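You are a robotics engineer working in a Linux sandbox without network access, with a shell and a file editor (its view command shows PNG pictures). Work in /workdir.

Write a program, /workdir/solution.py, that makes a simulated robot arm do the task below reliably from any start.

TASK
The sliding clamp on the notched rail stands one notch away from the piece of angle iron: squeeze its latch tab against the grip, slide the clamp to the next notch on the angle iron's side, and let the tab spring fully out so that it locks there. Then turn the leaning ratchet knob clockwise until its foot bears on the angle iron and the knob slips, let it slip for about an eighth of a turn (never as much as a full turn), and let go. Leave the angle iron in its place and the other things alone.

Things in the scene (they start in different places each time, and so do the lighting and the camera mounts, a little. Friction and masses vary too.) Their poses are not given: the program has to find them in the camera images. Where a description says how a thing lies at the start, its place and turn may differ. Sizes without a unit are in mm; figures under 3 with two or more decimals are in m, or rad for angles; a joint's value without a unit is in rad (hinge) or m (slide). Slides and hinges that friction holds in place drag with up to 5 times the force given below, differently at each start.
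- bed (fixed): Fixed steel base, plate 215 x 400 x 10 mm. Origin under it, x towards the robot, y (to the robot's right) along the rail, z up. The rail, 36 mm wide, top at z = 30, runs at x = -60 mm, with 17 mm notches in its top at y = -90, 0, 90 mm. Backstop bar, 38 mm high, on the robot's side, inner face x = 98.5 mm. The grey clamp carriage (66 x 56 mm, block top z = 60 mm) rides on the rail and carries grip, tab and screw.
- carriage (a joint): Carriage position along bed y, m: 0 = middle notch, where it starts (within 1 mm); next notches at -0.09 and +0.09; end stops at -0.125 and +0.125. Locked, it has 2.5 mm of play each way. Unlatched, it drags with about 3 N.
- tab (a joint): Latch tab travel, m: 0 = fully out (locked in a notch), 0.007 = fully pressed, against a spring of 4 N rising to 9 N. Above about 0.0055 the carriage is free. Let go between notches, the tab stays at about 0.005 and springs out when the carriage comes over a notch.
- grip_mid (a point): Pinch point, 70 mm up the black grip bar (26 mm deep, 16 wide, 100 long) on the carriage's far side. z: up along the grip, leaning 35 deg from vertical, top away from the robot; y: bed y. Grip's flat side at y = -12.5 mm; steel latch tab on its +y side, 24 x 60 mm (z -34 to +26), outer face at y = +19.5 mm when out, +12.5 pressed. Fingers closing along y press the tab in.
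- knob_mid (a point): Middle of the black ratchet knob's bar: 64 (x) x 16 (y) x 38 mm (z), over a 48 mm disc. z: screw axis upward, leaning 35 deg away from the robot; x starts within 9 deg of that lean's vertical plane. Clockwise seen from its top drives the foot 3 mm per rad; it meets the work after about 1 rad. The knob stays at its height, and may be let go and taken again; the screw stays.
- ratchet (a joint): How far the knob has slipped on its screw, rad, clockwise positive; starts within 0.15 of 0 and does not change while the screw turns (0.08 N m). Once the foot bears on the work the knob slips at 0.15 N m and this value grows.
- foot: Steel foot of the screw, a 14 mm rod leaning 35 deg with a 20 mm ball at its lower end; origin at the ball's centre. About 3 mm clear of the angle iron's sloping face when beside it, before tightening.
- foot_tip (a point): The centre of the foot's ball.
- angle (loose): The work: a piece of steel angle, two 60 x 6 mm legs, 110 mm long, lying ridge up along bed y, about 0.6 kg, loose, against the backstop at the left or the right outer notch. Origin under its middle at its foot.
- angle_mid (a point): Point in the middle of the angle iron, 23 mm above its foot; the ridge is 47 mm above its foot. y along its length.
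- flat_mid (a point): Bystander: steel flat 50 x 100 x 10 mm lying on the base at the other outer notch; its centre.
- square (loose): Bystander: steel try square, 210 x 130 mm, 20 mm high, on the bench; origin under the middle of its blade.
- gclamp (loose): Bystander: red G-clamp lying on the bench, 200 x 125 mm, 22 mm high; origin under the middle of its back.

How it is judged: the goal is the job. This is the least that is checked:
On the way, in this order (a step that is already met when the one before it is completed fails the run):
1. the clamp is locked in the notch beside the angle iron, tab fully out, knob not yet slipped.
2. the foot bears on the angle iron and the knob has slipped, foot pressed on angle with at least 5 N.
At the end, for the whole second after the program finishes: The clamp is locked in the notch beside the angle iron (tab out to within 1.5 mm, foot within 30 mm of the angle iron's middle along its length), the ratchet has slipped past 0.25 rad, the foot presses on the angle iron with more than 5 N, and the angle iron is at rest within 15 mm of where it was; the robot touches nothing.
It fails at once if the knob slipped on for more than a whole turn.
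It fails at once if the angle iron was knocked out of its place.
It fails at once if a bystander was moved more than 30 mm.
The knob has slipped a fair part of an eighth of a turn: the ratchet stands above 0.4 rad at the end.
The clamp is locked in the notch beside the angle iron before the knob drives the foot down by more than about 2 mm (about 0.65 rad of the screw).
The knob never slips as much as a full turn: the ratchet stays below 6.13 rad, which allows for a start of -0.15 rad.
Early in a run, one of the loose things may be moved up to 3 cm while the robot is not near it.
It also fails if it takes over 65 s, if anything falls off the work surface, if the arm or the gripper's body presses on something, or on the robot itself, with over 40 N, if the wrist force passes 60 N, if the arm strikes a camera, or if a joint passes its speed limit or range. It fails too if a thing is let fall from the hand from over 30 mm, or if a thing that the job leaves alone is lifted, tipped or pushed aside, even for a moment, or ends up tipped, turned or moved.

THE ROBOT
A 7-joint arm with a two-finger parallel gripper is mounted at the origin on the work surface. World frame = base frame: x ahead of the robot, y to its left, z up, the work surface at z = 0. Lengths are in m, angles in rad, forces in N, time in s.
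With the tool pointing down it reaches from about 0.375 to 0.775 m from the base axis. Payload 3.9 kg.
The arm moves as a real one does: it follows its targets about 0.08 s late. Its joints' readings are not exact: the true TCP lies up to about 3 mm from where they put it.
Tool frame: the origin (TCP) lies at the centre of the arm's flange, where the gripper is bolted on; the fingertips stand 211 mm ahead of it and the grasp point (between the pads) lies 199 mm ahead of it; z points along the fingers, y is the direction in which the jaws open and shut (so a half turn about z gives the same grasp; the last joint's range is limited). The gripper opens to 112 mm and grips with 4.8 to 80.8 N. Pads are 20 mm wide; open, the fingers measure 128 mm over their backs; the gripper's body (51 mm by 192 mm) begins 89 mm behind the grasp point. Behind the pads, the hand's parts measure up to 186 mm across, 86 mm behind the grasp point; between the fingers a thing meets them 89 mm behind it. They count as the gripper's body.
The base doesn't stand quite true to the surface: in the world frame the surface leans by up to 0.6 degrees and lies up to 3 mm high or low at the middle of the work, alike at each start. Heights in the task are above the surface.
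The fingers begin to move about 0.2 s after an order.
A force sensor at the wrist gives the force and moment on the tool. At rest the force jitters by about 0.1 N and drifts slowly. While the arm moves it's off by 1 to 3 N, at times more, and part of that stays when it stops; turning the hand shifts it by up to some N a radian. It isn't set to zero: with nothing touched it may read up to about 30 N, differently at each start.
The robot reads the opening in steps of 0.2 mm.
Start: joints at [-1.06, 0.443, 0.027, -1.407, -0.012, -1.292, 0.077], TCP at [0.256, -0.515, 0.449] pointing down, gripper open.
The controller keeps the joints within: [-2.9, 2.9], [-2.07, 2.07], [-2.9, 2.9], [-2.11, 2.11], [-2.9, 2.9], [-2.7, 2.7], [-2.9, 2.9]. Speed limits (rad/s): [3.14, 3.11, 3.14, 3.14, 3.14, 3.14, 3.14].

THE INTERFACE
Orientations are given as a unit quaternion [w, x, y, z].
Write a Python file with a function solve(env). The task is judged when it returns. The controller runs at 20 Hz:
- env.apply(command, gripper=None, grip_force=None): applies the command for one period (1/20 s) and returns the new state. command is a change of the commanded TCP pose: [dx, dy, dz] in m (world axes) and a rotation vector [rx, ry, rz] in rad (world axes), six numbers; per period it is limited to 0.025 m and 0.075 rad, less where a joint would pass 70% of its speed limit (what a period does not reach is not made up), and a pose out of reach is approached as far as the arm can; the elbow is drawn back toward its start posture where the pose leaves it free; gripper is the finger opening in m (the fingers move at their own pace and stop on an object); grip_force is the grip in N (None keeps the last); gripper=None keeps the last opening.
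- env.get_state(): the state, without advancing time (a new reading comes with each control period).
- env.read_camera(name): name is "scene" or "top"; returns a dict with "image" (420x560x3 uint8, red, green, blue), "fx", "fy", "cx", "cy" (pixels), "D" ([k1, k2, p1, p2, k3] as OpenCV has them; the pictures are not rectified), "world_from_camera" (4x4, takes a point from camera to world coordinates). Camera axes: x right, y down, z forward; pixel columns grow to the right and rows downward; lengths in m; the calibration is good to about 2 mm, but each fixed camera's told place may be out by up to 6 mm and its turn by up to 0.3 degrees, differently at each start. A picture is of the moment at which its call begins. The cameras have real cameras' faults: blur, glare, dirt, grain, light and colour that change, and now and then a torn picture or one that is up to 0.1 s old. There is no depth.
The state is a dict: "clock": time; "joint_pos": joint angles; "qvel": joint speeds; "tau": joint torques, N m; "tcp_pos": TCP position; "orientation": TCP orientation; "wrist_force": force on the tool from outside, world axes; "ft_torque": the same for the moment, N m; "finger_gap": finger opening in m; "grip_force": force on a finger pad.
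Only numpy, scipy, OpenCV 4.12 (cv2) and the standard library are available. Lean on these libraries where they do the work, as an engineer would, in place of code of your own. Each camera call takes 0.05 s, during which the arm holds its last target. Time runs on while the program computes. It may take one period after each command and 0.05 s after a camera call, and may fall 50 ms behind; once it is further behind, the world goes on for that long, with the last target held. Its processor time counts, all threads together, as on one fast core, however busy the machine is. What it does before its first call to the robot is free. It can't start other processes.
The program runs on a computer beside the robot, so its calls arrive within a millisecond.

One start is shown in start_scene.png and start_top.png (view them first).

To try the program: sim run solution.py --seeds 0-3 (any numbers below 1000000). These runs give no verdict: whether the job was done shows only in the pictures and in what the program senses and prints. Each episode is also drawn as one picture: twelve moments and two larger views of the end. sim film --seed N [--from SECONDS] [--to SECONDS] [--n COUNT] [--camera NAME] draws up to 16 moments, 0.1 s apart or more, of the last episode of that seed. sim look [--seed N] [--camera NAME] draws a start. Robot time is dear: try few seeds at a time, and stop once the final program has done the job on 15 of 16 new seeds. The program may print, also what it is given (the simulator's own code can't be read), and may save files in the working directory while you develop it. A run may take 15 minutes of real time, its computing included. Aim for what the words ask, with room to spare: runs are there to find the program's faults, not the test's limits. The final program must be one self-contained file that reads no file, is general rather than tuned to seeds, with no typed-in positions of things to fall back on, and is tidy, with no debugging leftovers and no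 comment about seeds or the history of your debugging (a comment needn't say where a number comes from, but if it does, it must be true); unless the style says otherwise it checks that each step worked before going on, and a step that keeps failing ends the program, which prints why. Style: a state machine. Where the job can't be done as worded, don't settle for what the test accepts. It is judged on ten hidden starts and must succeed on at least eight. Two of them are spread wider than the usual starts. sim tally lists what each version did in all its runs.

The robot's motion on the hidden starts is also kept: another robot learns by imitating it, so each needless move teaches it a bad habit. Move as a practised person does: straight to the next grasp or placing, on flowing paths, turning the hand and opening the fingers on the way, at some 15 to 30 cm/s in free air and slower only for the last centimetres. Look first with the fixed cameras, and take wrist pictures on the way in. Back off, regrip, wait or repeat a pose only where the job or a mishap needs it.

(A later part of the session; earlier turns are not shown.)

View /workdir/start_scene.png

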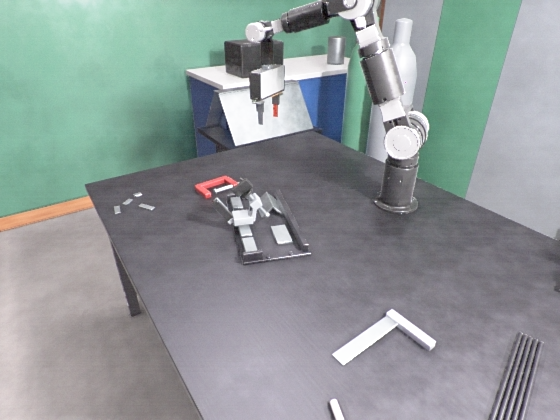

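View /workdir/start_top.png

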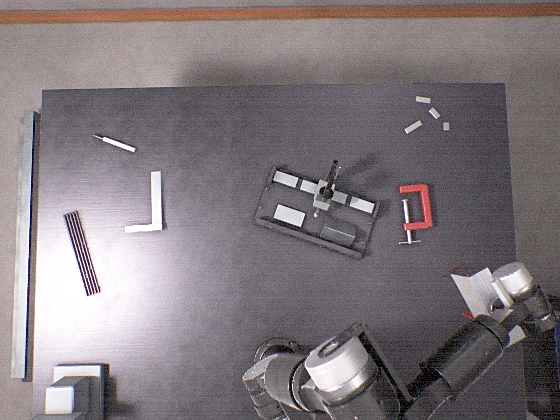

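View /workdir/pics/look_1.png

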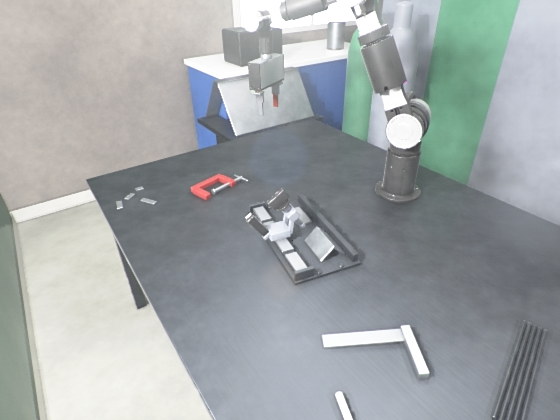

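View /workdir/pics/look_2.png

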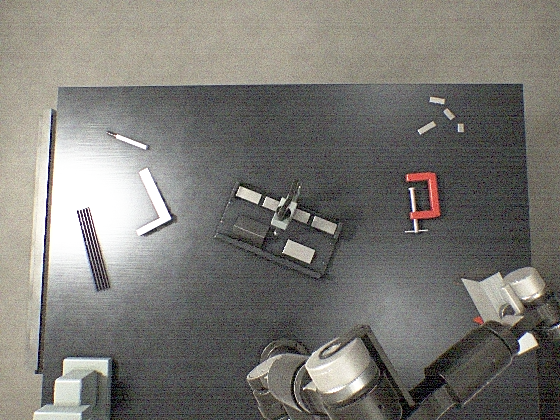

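```bash
cd /workdir; mkdir -p data; cat > cap.py <<'E'
import numpy as np, pickle, os, time
def solve(env):
    d={'scene':[], 'top':[], 'st':env.get_state()}
    for i in range(5):
        for c in ('top','scene'):
            d[c].append(env.read_camera(c))
    n=len([f for f in os.listdir('data') if f.startswith('cap')])
    pickle.dump(d,open('data/cap%02d.pkl'%n,'wb'))
    print(n)
    if n==0:
        print(d['st'])
        for c in ('top','scene'): print({k:v for k,v in d[c][0].items() if k!='image'})
E
time sim run cap.py --seeds 0-1; ls data pics
```

```text
seed 0: ran (1.8 s)
  peaks (forces smoothed over 0.04 s; joint_speed as a share of its limit): {'wrist_N': 0.15, 'joint_speed': 0.0}
  printed:
    1
seed 1: ran (1.8 s)
  peaks (forces smoothed over 0.04 s; joint_speed as a share of its limit): {'wrist_N': 0.15, 'joint_speed': 0.0}
  printed:
    0
    {'clock': 0.0, 'joint_pos': array([-1.06009631,  0.44352466,  0.0274874 , -1.40801987, -0.01209817,
           -1.29159349,  0.07699925]), 'qvel': array([-0.00329278, -0.00011939,  0.00421706,  0.00334572,  0.00213447,
            0.00287779,  0.00182716]), 'tau': array([-1.03535087e-01, -4.10082915e+01, -1.54307837e+00,  1.77767957e+01,
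           -7.27594213e-01, -2.44112587e-02,  3.88832485e-03]), 'tcp_pos': array([ 0.25621052, -0.51468742,  0.44863246]), 'orientation': array([-3.91998456e-04,  8.50185684e-01, -5.26482498e-01, -5.73445286e-04]), 'wrist_force': array([  1.92896636, -12.4530384 ,  -5.62860066]), 'ft_torque': array([ 0.03033513, -0.0003627 , -0.00191977]), 'grip_force': 0.0, 'finger_gap': 0.112042}
    {'fx': 378.0991666666667, 'fy': 377.6208333333334, 'cx': 283.57166666666666, 'cy': 209.75083333333333, 'D': array([-0.0562 ,  0.06441,  0.0006 ,  0.00081, -0.02084]), 'world_from_camera': array([[ 0.0142069 , -0.99580255,  0.09041814,  0.419349  ],
           [-0.99961973, -0.0162821 , -0.02225505, -0.00318717],
           [ 0.02363384, -0.09006759, -0.9956552 ,  1.32091676],
           [ 0.        ,  0.        ,  0.        ,  1.        ]])}
    {'fx': 380.6775, 'fy': 380.1525, 'cx': 277.79375, 'cy': 209.64, 'D': array([-0.05533,  0.06123, -0.00026,  0.00124, -0.02078]), 'world_from_camera': array([[-0.82737648,  0.32120408, -0.4607343 ,  1.09215306],
           [ 0.56121187,  0.44049485, -0.70071787,  0.8062259 ],
           [-0.02212236, -0.83832704, -0.54471862,  0.74648587],
           [ 0.        ,  0.        ,  0.        ,  1.        ]])}
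2 run
data:
cap00.pkl
cap01.pkl

pics:
look_1.png
look_2.png

real	0m9.095s
user	0m0.059s
sys	0m0.000s
```

```bash
cd /workdir; mv data/cap01.pkl data/s0.pkl; mv data/cap00.pkl data/s1.pkl; cat > cap.py <<'E'
import numpy as np, pickle, hashlib
def solve(env):
    d={'scene':[], 'top':[], 'st':env.get_state()}
    for i in range(4):
        for c in ('top','scene'):
            d[c].append(env.read_camera(c))
    n=hashlib.md5(d['top'][0]['image'].tobytes()).hexdigest()[:8]
    pickle.dump(d,open('data/%s.pkl'%n,'wb'))
    print('ID',n)
E
sim run cap.py --seeds 2-15 > o.txt; awk '/^seed/{s=$2; sub(":","",s)} /ID/{print "mv data/"$2".pkl data/s"s".pkl"}' o.txt | sh; ls data
cat > mont.py <<'E'
import pickle,cv2,numpy as np
for c,sl in (('top',np.s_[110:330,150:450]),('scene',np.s_[130:350,140:440])):
    ims=[pickle.load(open(f'data/s{i}.pkl','rb'))[c][0]['image'][sl][...,::-1] for i in range(16)]
    cv2.imwrite(c+'_m.png',cv2.resize(np.vstack([np.hstack(ims[i*4:i*4+4]) for i in range(4)]),None,fx=1.6,fy=1.6,interpolation=cv2.INTER_CUBIC))
E
python3 mont.py
```

View /workdir/top_m.png

View /workdir/scene_m.png

```text
s0.pkl
s1.pkl
s10.pkl
s11.pkl
s12.pkl
s13.pkl
s14.pkl
s15.pkl
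s2.pkl
s3.pkl
s4.pkl
s5.pkl
s6.pkl
s7.pkl
s8.pkl
s9.pkl
```

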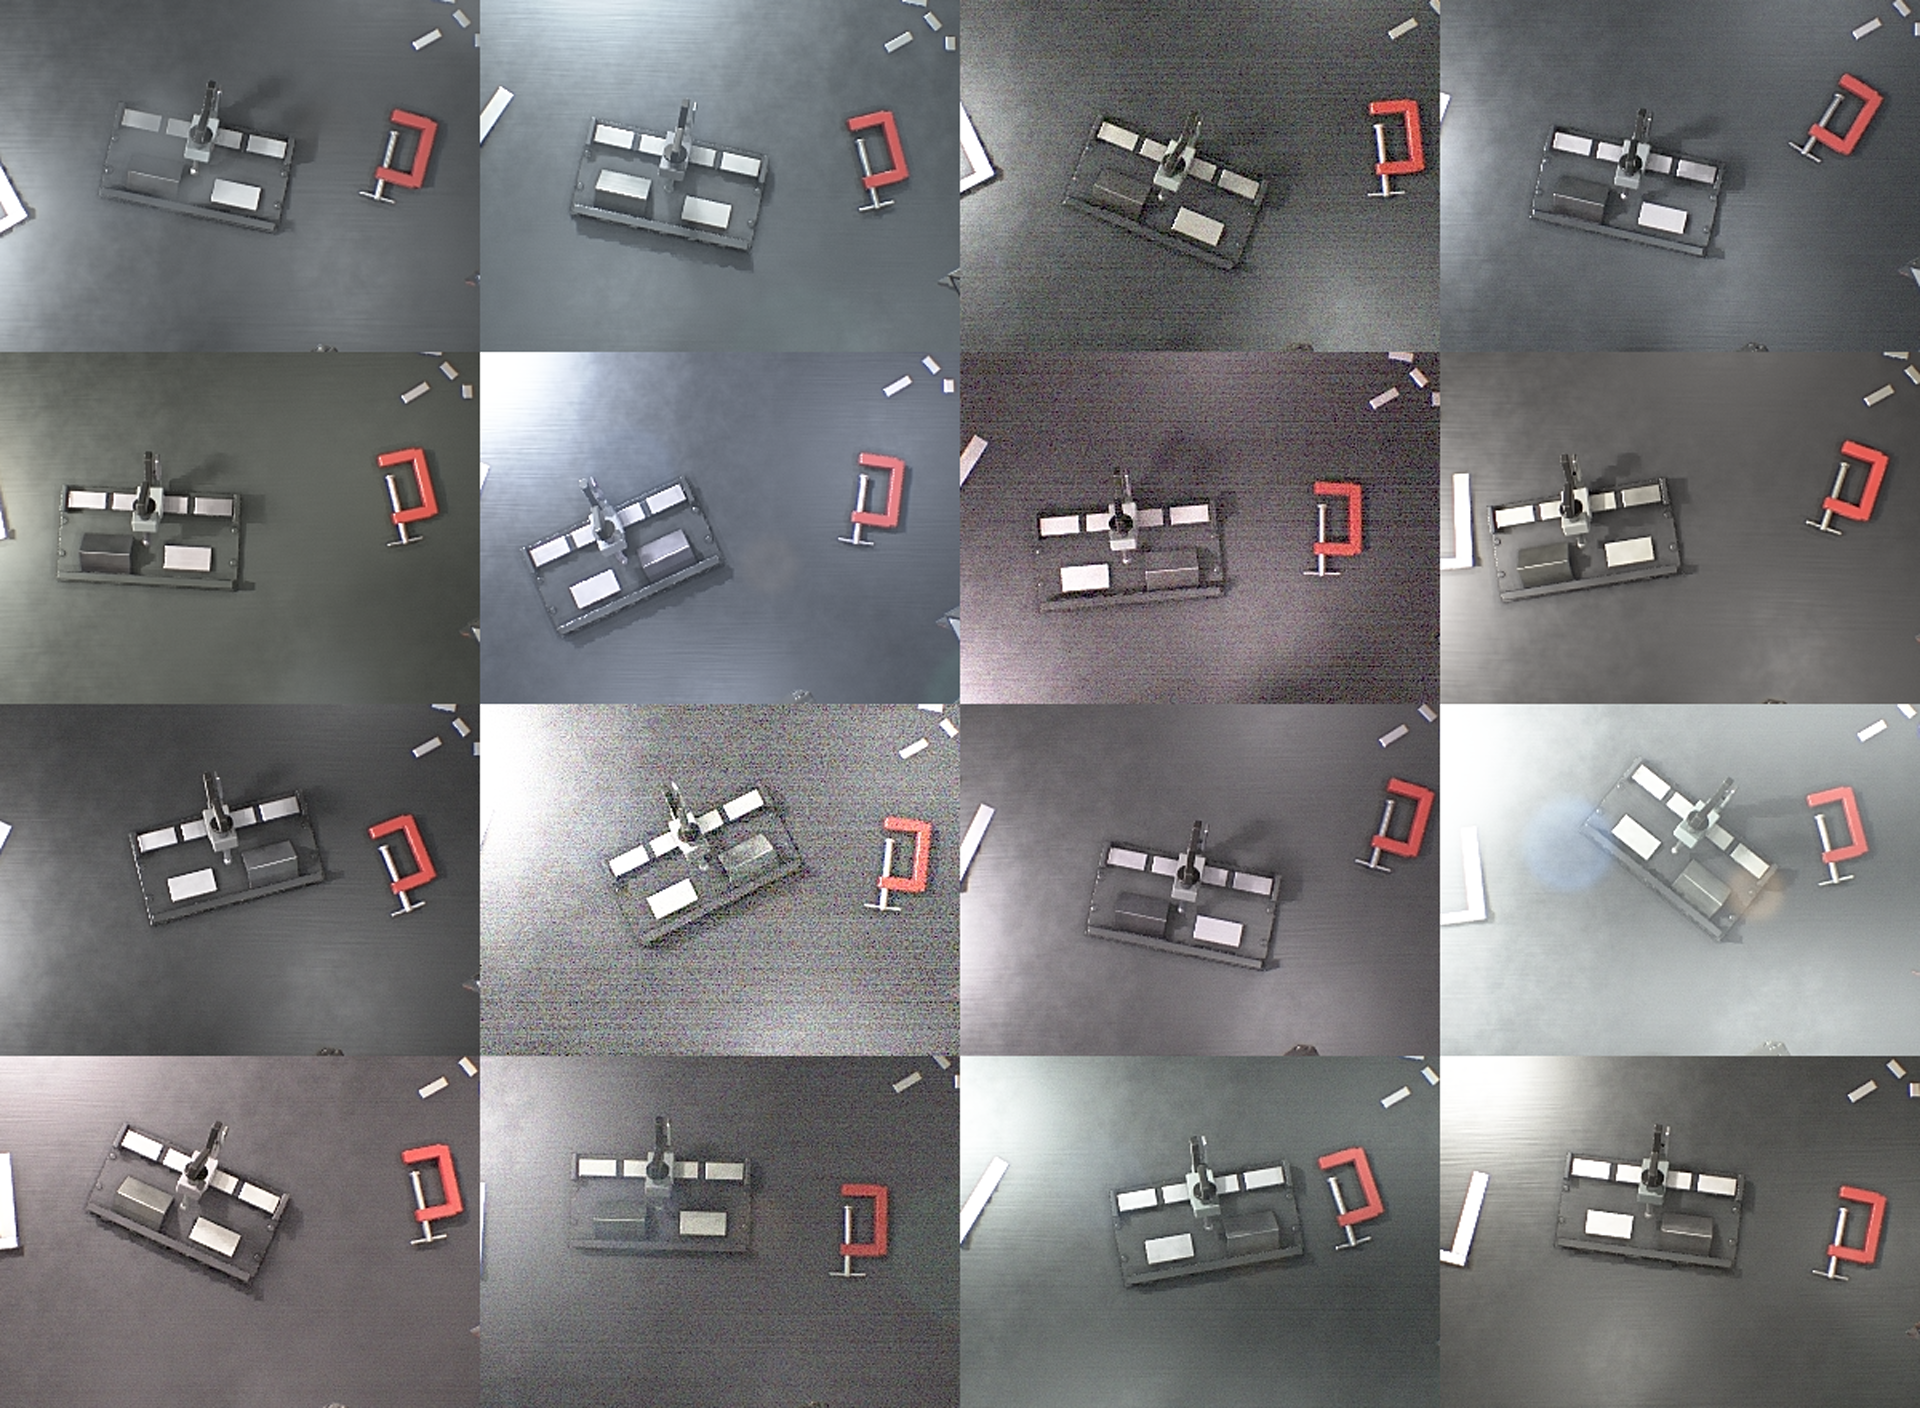

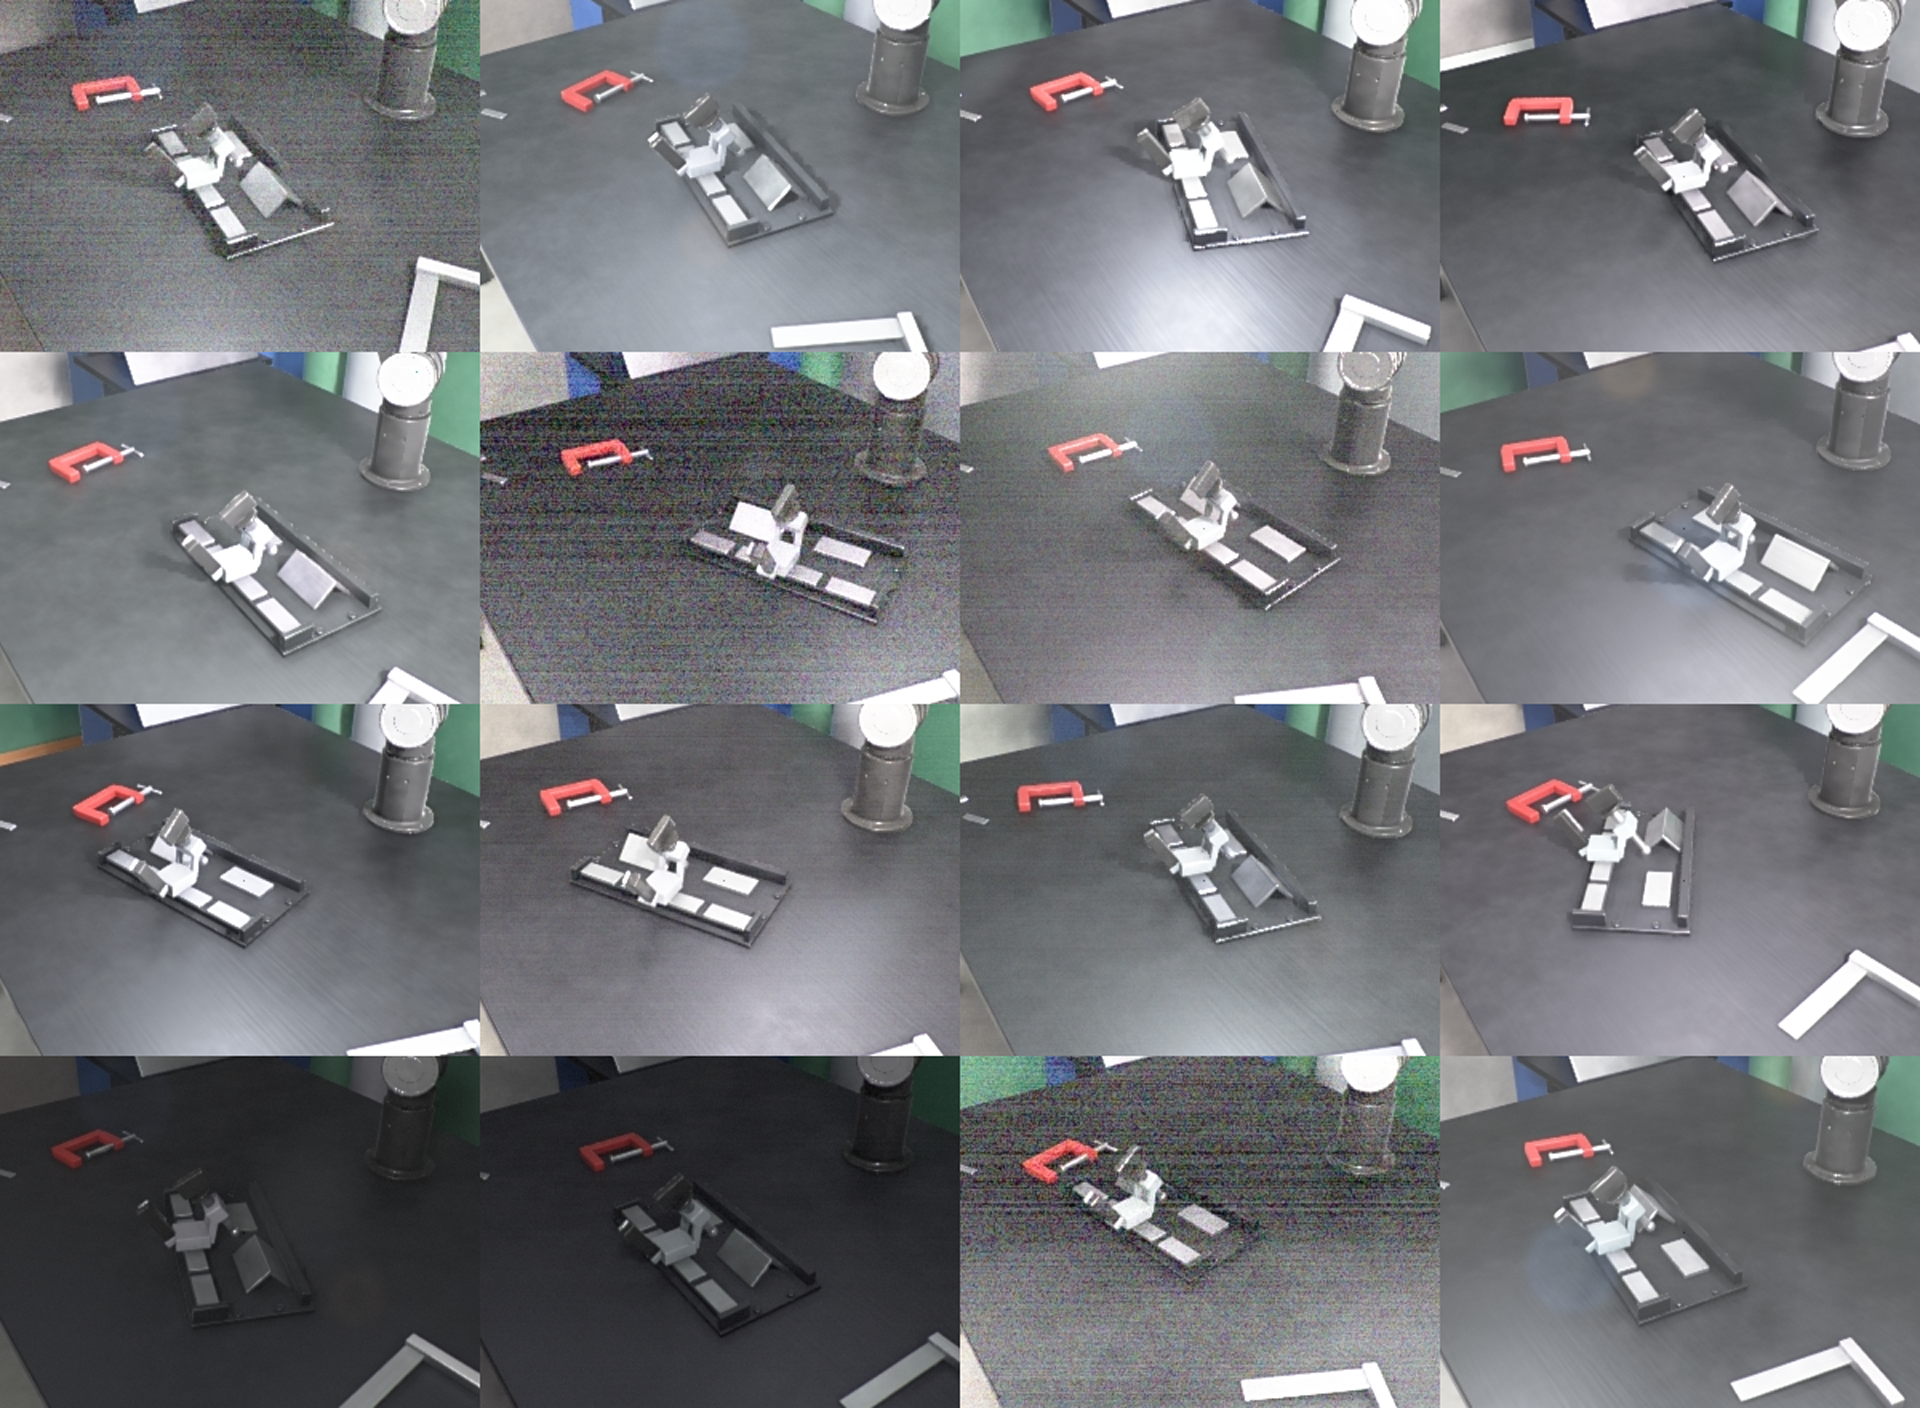

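```bash
cd /workdir; cat > vis0.py <<'E'
import pickle,cv2,numpy as np,time
from scipy.spatial.transform import Rotation as Rot
class View:
    def __init__(s,shots):
        c=shots[0]
        s.K=np.array([[c['fx'],0,c['cx']],[0,c['fy'],c['cy']],[0,0,1.]]); s.D=np.array(c['D'],float)
        s.T=np.linalg.inv(c['world_from_camera']); s.eye=c['world_from_camera'][:3,3]
        s.rgb=np.mean([x['image'] for x in shots],0).astype(np.float32)
        s.g=s.rgb.mean(2)
    def proj(s,P):
        P=np.asarray(P,float); 
        return cv2.projectPoints(P.reshape(-1,3)@s.T[:3,:3].T+s.T[:3,3],np.zeros(3),np.zeros(3),s.K,s.D)[0].reshape(P.shape[:-1]+(2,))
    def plane(s,o,u,v,size,img=None,interp=cv2.INTER_LINEAR):
        R=s.T[:3,:3]; H=np.column_stack([R@u,R@v,R@o+s.T[:3,3]])
        mx,my=cv2.initUndistortRectifyMap(s.K,s.D,np.linalg.inv(H),np.eye(3),size,cv2.CV_32FC1)
        return cv2.remap(s.g if img is None else img,mx,my,interp,borderMode=cv2.BORDER_REPLICATE)
def Rz(a): return Rot.from_rotvec([0,0,a]).as_matrix()
def load(i):
    d=pickle.load(open(f'data/s{i}.pkl','rb')); return View(d['top']),View(d['scene'])
def coarse(top):
    st=.004; o=np.array([.15,-.55,.03])
    im=top.plane(o,np.array([st,0,0]),np.array([0,st,0]),(200,275))
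    im=np.log(im+10); im=im-cv2.GaussianBlur(im,(0,0),8)
    g=(np.arange(101)-50)*st; X,Y=np.meshgrid(g,g); best=(-9,)
    for a in np.radians(np.arange(-90,90,2.)):
        x=np.cos(a)*X+np.sin(a)*Y; y=abs(-np.sin(a)*X+np.cos(a)*Y)
        m=(abs(x)<.032)&(y>.036)&(y<.185)
        b=(abs(x)<.018)&(abs(y-.09)>.0085)&(y<.17)&m
        t=np.where(m,b-b[m].mean(),0).astype(np.float32)
        r=cv2.matchTemplate(im,t,cv2.TM_CCORR)
        e=cv2.matchTemplate(im*im,m.astype(np.float32),cv2.TM_CCORR)-cv2.matchTemplate(im,m.astype(np.float32),cv2.TM_CCORR)**2/m.sum()
        r=r/np.sqrt((e+.003*m.sum())*(t*t).sum())
        _,v,_,l=cv2.minMaxLoc(r)
        if v>best[0]: best=(v,a,o+np.array([l[0]+50,l[1]+50,0])*st)
    v,a,p=best; a+=np.pi
    return v,a,p-Rz(a)@[-.06,0,.03]
if __name__=='__main__':
    ims=[];res={}
    for i in range(16):
        top,sc=load(i); t=time.time(); v,a,p=coarse(top); print(i,round(v,2),np.degrees(a-np.pi).round(1),p.round(3),time.time()-t); res[i]=(a,p)
        R=Rz(a); im=top.plane(p+R@[-.2,-.22,.03],R[:,1]*.0005,R[:,0]*.0005,(880,640),interp=cv2.INTER_CUBIC)
        ims.append(im/im.mean())
    pickle.dump(res,open('coarse.pkl','wb'))
    m=np.mean(ims,0); cv2.imwrite('z.png',cv2.resize(np.clip(m/m.max()*255,0,255),None,fx=2,fy=2))
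E
python3 vis0.py
```

View /workdir/z.png

```text
0 0.74 -12.0 [ 0.535  0.014 -0.   ] 0.3747367858886719
1 0.83 -12.0 [ 0.499  0.018 -0.   ] 0.37386536598205566
2 0.81 -22.0 [0.47 0.02 0.  ] 0.36930060386657715
3 0.83 -12.0 [ 0.459  0.03  -0.   ] 0.366288423538208
4 0.83 -4.0 [0.514 0.114 0.   ] 0.38198113441467285
5 0.8 24.0 [ 0.443  0.134 -0.   ] 0.23679876327514648
6 0.81 6.0 [0.47  0.068 0.   ] 0.29215097427368164
7 0.74 10.0 [0.487 0.156 0.   ] 0.27037715911865234
8 0.82 16.0 [ 0.564 -0.043  0.   ] 0.21919608116149902
9 0.77 28.0 [ 0.569 -0.018  0.   ] 0.28879213333129883
10 0.8 -14.0 [ 0.46  -0.011  0.   ] 0.28034234046936035
11 0.79 -40.0 [ 0.556 -0.063  0.   ] 0.2767651081085205
12 0.81 -24.0 [ 0.563  0.05  -0.   ] 0.22327899932861328
13 0.8 -2.0 [0.57  0.068 0.   ] 0.238569974899292
14 0.83 10.0 [ 0.551 -0.068  0.   ] 0.2527310848236084
15 0.81 -10.0 [ 0.575 -0.012 -0.   ] 0.23034310340881348
[ WARN:0@5.538] global loadsave.cpp:1063 imwrite_ Unsupported depth image for selected encoder is fallbacked to CV_8U.
```

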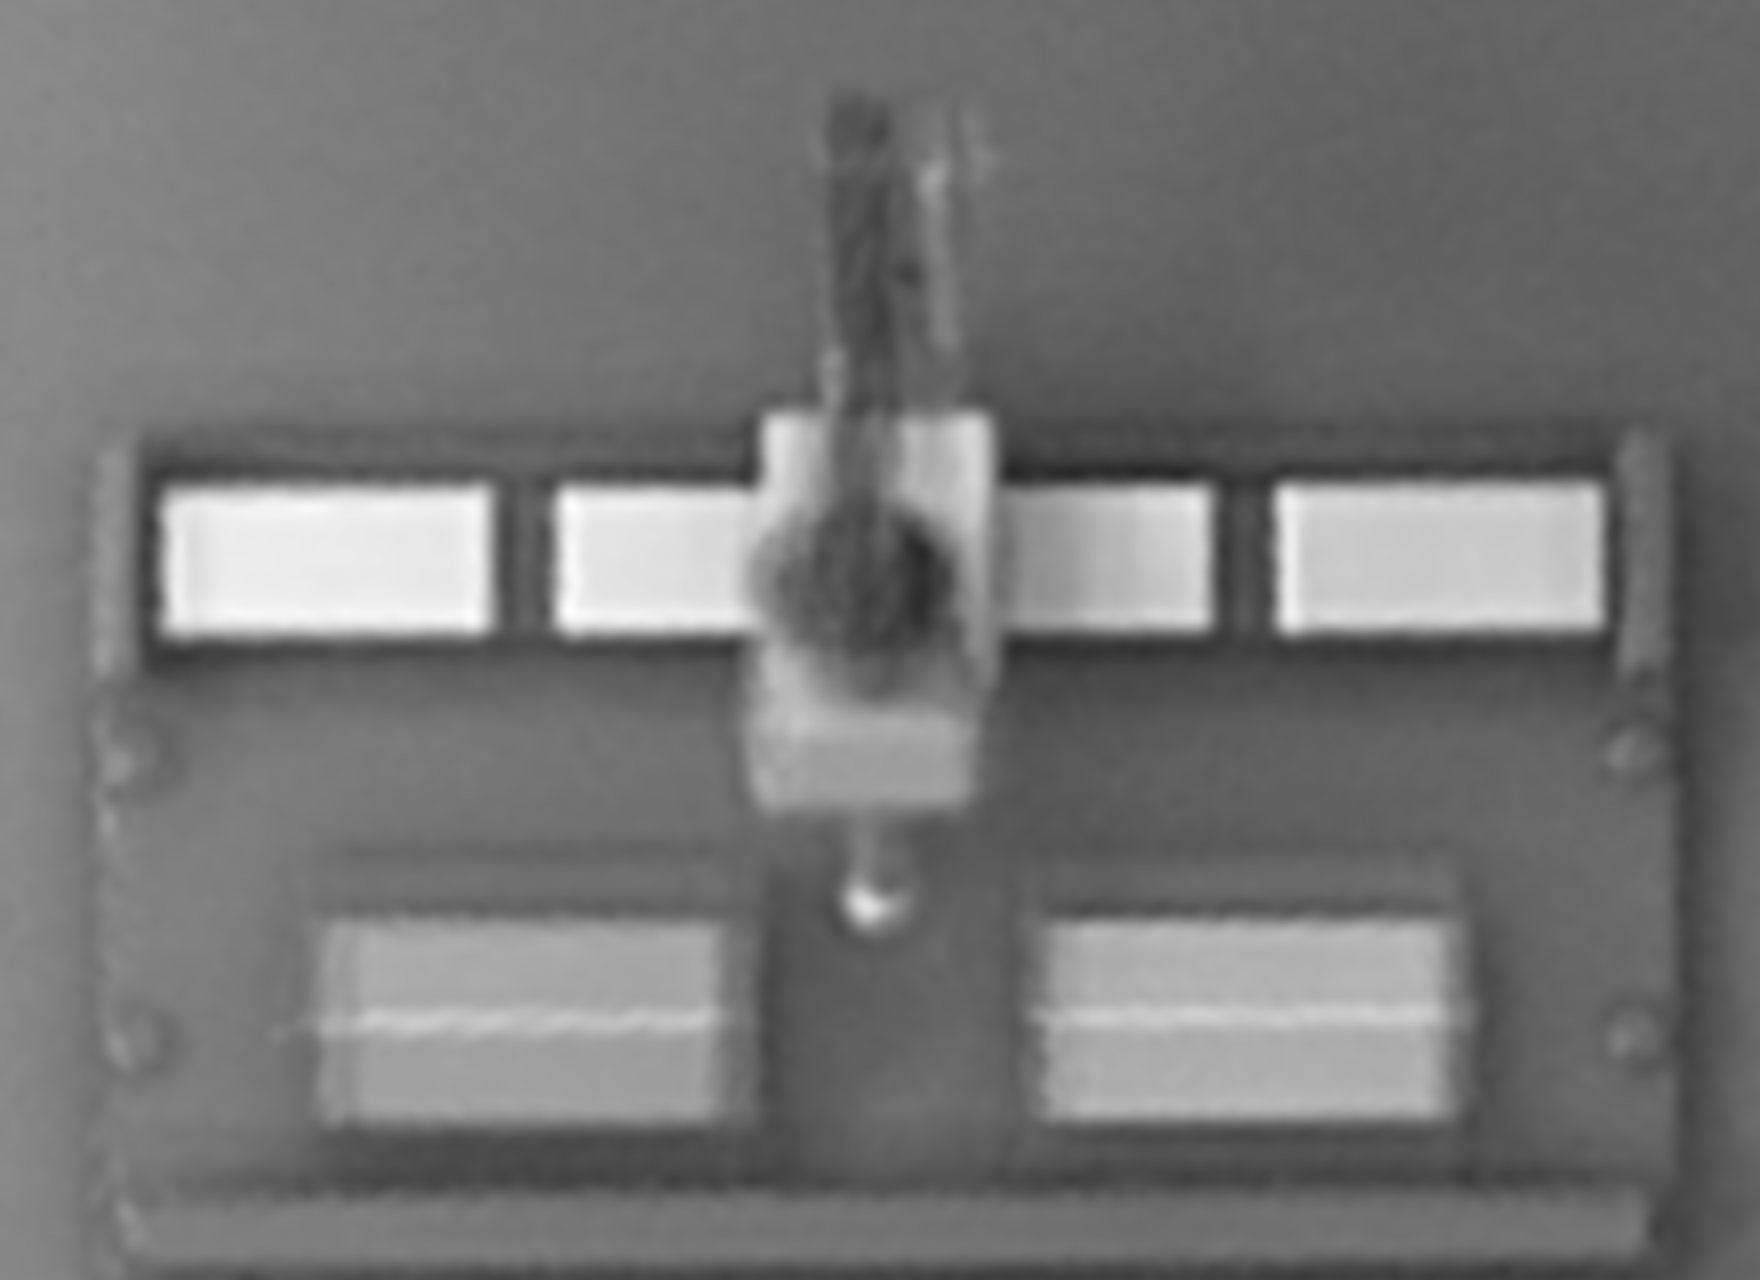

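```bash
cd /workdir; cat > vis1.py <<'E'
from vis0 import *
from scipy.optimize import least_squares
from scipy.ndimage import map_coordinates, gaussian_filter1d
def rect_edges(x0,x1,y0,y1,z,sides='abcd',step=.006):
    out=[]
    ys=np.linspace(y0+.005,y1-.005,int((y1-y0)/step)); xs=np.linspace(x0+.005,x1-.005,int((x1-x0)/step))
    if 'a' in sides: out+=[(x0,y,z,-1,0,0) for y in ys]
    if 'b' in sides: out+=[(x1,y,z,1,0,0) for y in ys]
    if 'c' in sides: out+=[(x,y0,z,0,-1,0) for x in xs]
    if 'd' in sides: out+=[(x,y1,z,0,1,0) for x in xs]
    return out
E=np.array(rect_edges(-.078,-.042,-.18,-.0985,.03)+rect_edges(-.078,-.042,.0985,.18,.03)+rect_edges(-.078,-.042,-.0815,-.04,.03,'abc')+rect_edges(-.078,-.042,.04,.0815,.03,'abd'))
def fit(v,a,p,ranges=(4,2.5,1.5)):
    q=np.array([p[0],p[1],a])
    W=lambda q,P:P@Rz(q[2]).T+[q[0],q[1],0]
    for r in ranges:
        u=v.proj(W(q,E[:,:3])); t=v.proj(W(q,E[:,:3]+.001*np.cross([0,0,1],E[:,3:])))-u
        o=v.proj(W(q,E[:,:3]+.001*E[:,3:]))-u
        n=t[:,::-1]*[1,-1]; n/=np.linalg.norm(n,axis=1)[:,None]; n*=np.sign((n*o).sum(1))[:,None]
        s=np.arange(-r-2,r+2.01,.1); pts=u[:,None]+s[None,:,None]*n[:,None]
        pr=map_coordinates(v.g,[pts[...,1],pts[...,0]],order=1)
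        g=-gaussian_filter1d(pr,5,order=1,axis=1)[:,20:-20]; k=g.argmax(1); d=s[20:-20][k]; w=g.max(1).clip(0); w=np.minimum(w/np.median(w),1)*(k>0)*(k<g.shape[1]-1)
        tg=u+d[:,None]*n
        f=lambda q:w*((v.proj(W(q,E[:,:3]))-tg)*n).sum(1)
        q=least_squares(f,q,loss='cauchy',f_scale=.4,x_scale=[.001,.001,.01]).x
    return q,np.median(abs(f(q)))
if __name__=='__main__':
    c=pickle.load(open('coarse.pkl','rb')); res={}
    for i in range(16):
        top,sc=load(i); a,p=c[i]; q,e=fit(top,a,p); q2,e2=fit(sc,q[2],q,(5,4,3,2,1.5))
        print(i,q.round(4),round(e,2),'scene-top mm',((q2-q)[:2]*1000).round(1),np.degrees(q2-q)[2].round(2),round(e2,2)); res[i]=(q,q2)
    pickle.dump(res,open('fine.pkl','wb'))
E
python3 vis1.py
cat > ov.py <<'E'
from vis1 import *
import sys
res=pickle.load(open('fine.pkl','rb'))
ims=[]
for i in (2,11,15,3,10,4):
    top,sc=load(i); q=res[i][1]; R=Rz(q[2]); p=np.array([q[0],q[1],0])
    im=sc.plane(p+R@[-.2,-.008*0,.22],R[:,0]*.0004,-R[:,2]*.0004,(640,560),img=sc.rgb,interp=cv2.INTER_CUBIC)
    im=(np.clip(im/255,0,1)**.7*255).astype(np.uint8)[...,::-1].copy()
    for k in range(0,640,50): cv2.line(im,(k,0),(k,8),(0,255,255)); cv2.putText(im,str(int(-200+k*.4)),(k,20),0,.35,(0,255,255))
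    for k in range(0,560,50): cv2.putText(im,str(int(220-k*.4)),(0,k+4),0,.35,(0,255,255))
    for k in range(0,640,50):
        for j in range(0,560,50): cv2.circle(im,(k,j),1,(0,0,255),-1)
    ims.append(im)
cv2.imwrite('z.png',np.vstack([np.hstack(ims[:3]),np.hstack(ims[3:])]))
E
python3 ov.py
```

View /workdir/z.png

```text
0 [0.5348 0.0133 2.945 ] 0.1 scene-top mm [-3.  -4.7] 0.19 0.18
1 [0.4985 0.017  2.9403] 0.11 scene-top mm [11.6 -2. ] 0.18 0.19
2 [0.4711 0.0208 2.7603] 0.1 scene-top mm [-3.1  8.5] 0.19 0.19
3 [0.4581 0.0287 2.9359] 0.1 scene-top mm [2.  3.6] -0.14 0.15
4 [0.5136 0.1131 3.0588] 0.12 scene-top mm [-5.8 -7.7] -0.06 0.29
5 [0.4453 0.1327 3.5612] 0.19 scene-top mm [ 0.9 -6.2] 0.86 0.27
6 [0.4719 0.0674 3.2473] 0.1 scene-top mm [ 4.  -3.7] -0.09 0.19
7 [0.4886 0.1517 3.3314] 0.1 scene-top mm [-3.2  3.3] -0.33 0.19
8 [ 0.5659 -0.0439  3.4133] 0.1 scene-top mm [ 5.8 -1.6] -0.5 0.29
9 [ 0.5665 -0.0161  3.6173] 0.21 scene-top mm [-5.   1.3] -0.06 0.35
10 [ 0.4611 -0.0116  2.9139] 0.11 scene-top mm [5.3 8.6] -0.18 0.1
11 [ 0.5553 -0.0658  2.4599] 0.19 scene-top mm [ 7.1 -7.3] 0.22 0.11
12 [0.5633 0.0487 2.7283] 0.18 scene-top mm [ 3.5 -3.3] 0.09 0.11
13 [0.5714 0.0679 3.0956] 0.1 scene-top mm [-12.5  -7.6] -0.26 0.12
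14 [ 0.5494 -0.0668  3.3215] 0.1 scene-top mm [2.2 4.1] -0.16 0.33
15 [ 0.5734 -0.0126  2.9858] 0.1 scene-top mm [-0.5  9.5] -0.09 0.1
```

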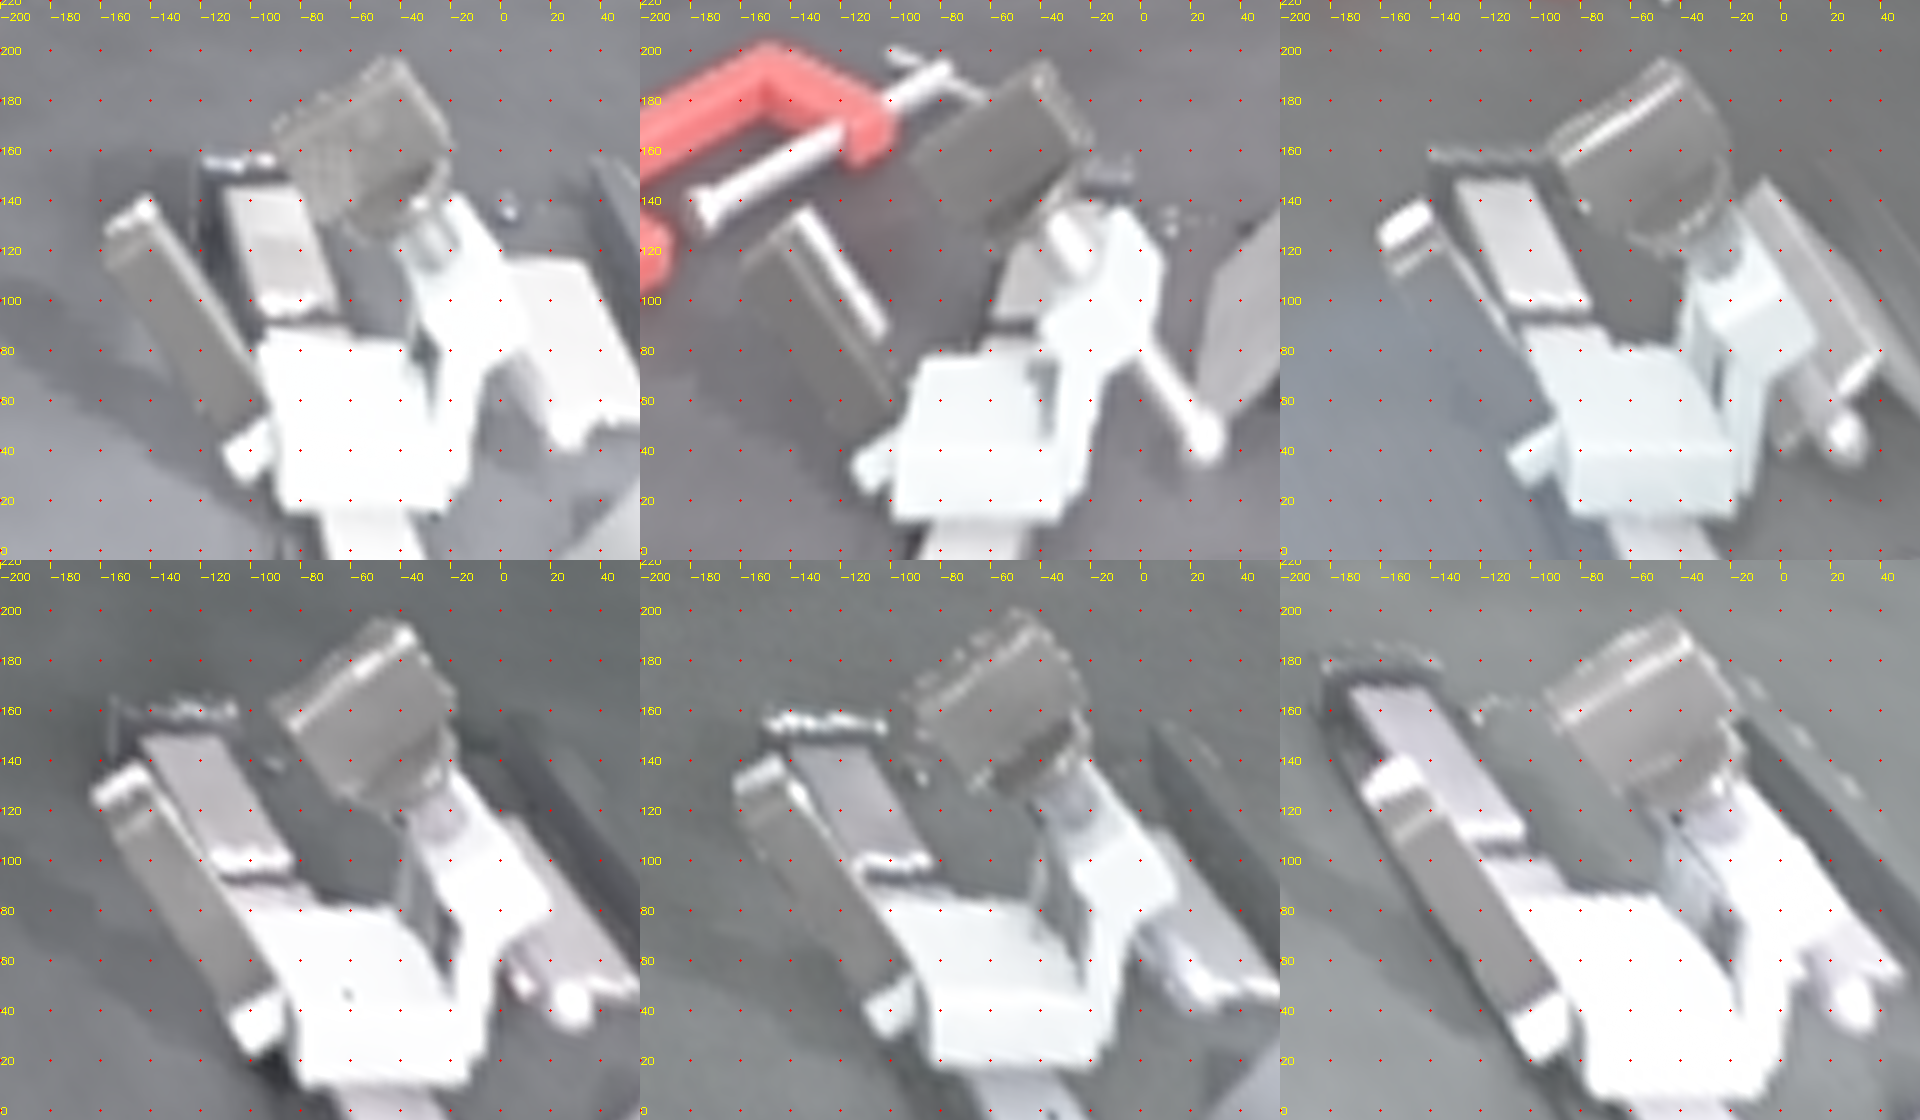

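```bash
cd /workdir; cat > ov.py <<'E'
from vis1 import *
import sys,itertools
res=pickle.load(open('fine.pkl','rb'))
L=Rot.from_rotvec([0,-np.radians(35),0]).as_matrix()
def box(c,R,lo,hi):
    P=np.array(list(itertools.product(*zip(lo,hi))),float)@R.T+c
    return [(P[i],P[j]) for i in range(8) for j in range(i) if bin(i^j).count('1')==1]
G=np.array([-133,0,103.]); K=np.array([-54.5,0,160.])
S=box(G,L,(-13,-12.5,-70),(13,3.5,30))+box(G,L,(-12,16.5,-34),(12,19.5,26))+box(K,L,(-32,-8,-19),(32,8,19))+box(np.array([-60,0,0]),np.eye(3),(-33,-28,32),(33,28,60))+[(K,np.array([26,0,45.]))]
ims=[]
for cam,ii in ((1,(2,11,15,4)),(1,(7,8,1,10)),(0,(4,7,15,8))):
  for i in ii:
    v=load(i)[cam]; q=res[i][cam]; R=Rz(q[2]); p=np.array([q[0],q[1],0])
    c=v.proj(p+R@[-.07,0,.11]); z=6.5; M=np.array([[z,0,240-z*c[0]],[0,z,240-z*c[1]]])
    im=cv2.warpAffine(v.rgb,M,(480,480),flags=cv2.INTER_CUBIC)
    im=(np.clip(im/200,0,1)**.9*255).astype(np.uint8)[...,::-1].copy()
    for a,b in S:
        u=v.proj(np.array([a,b])/1000@R.T+p)*z+M[:,2]; cv2.line(im,*[tuple((x*16).astype(int)) for x in u],(0,0,255),1,cv2.LINE_AA,4)
    ims.append(im)
cv2.imwrite('z.png',np.vstack([np.hstack(ims[k:k+4]) for k in (0,4,8)]))
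E
python3 ov.py
```

View /workdir/z.png

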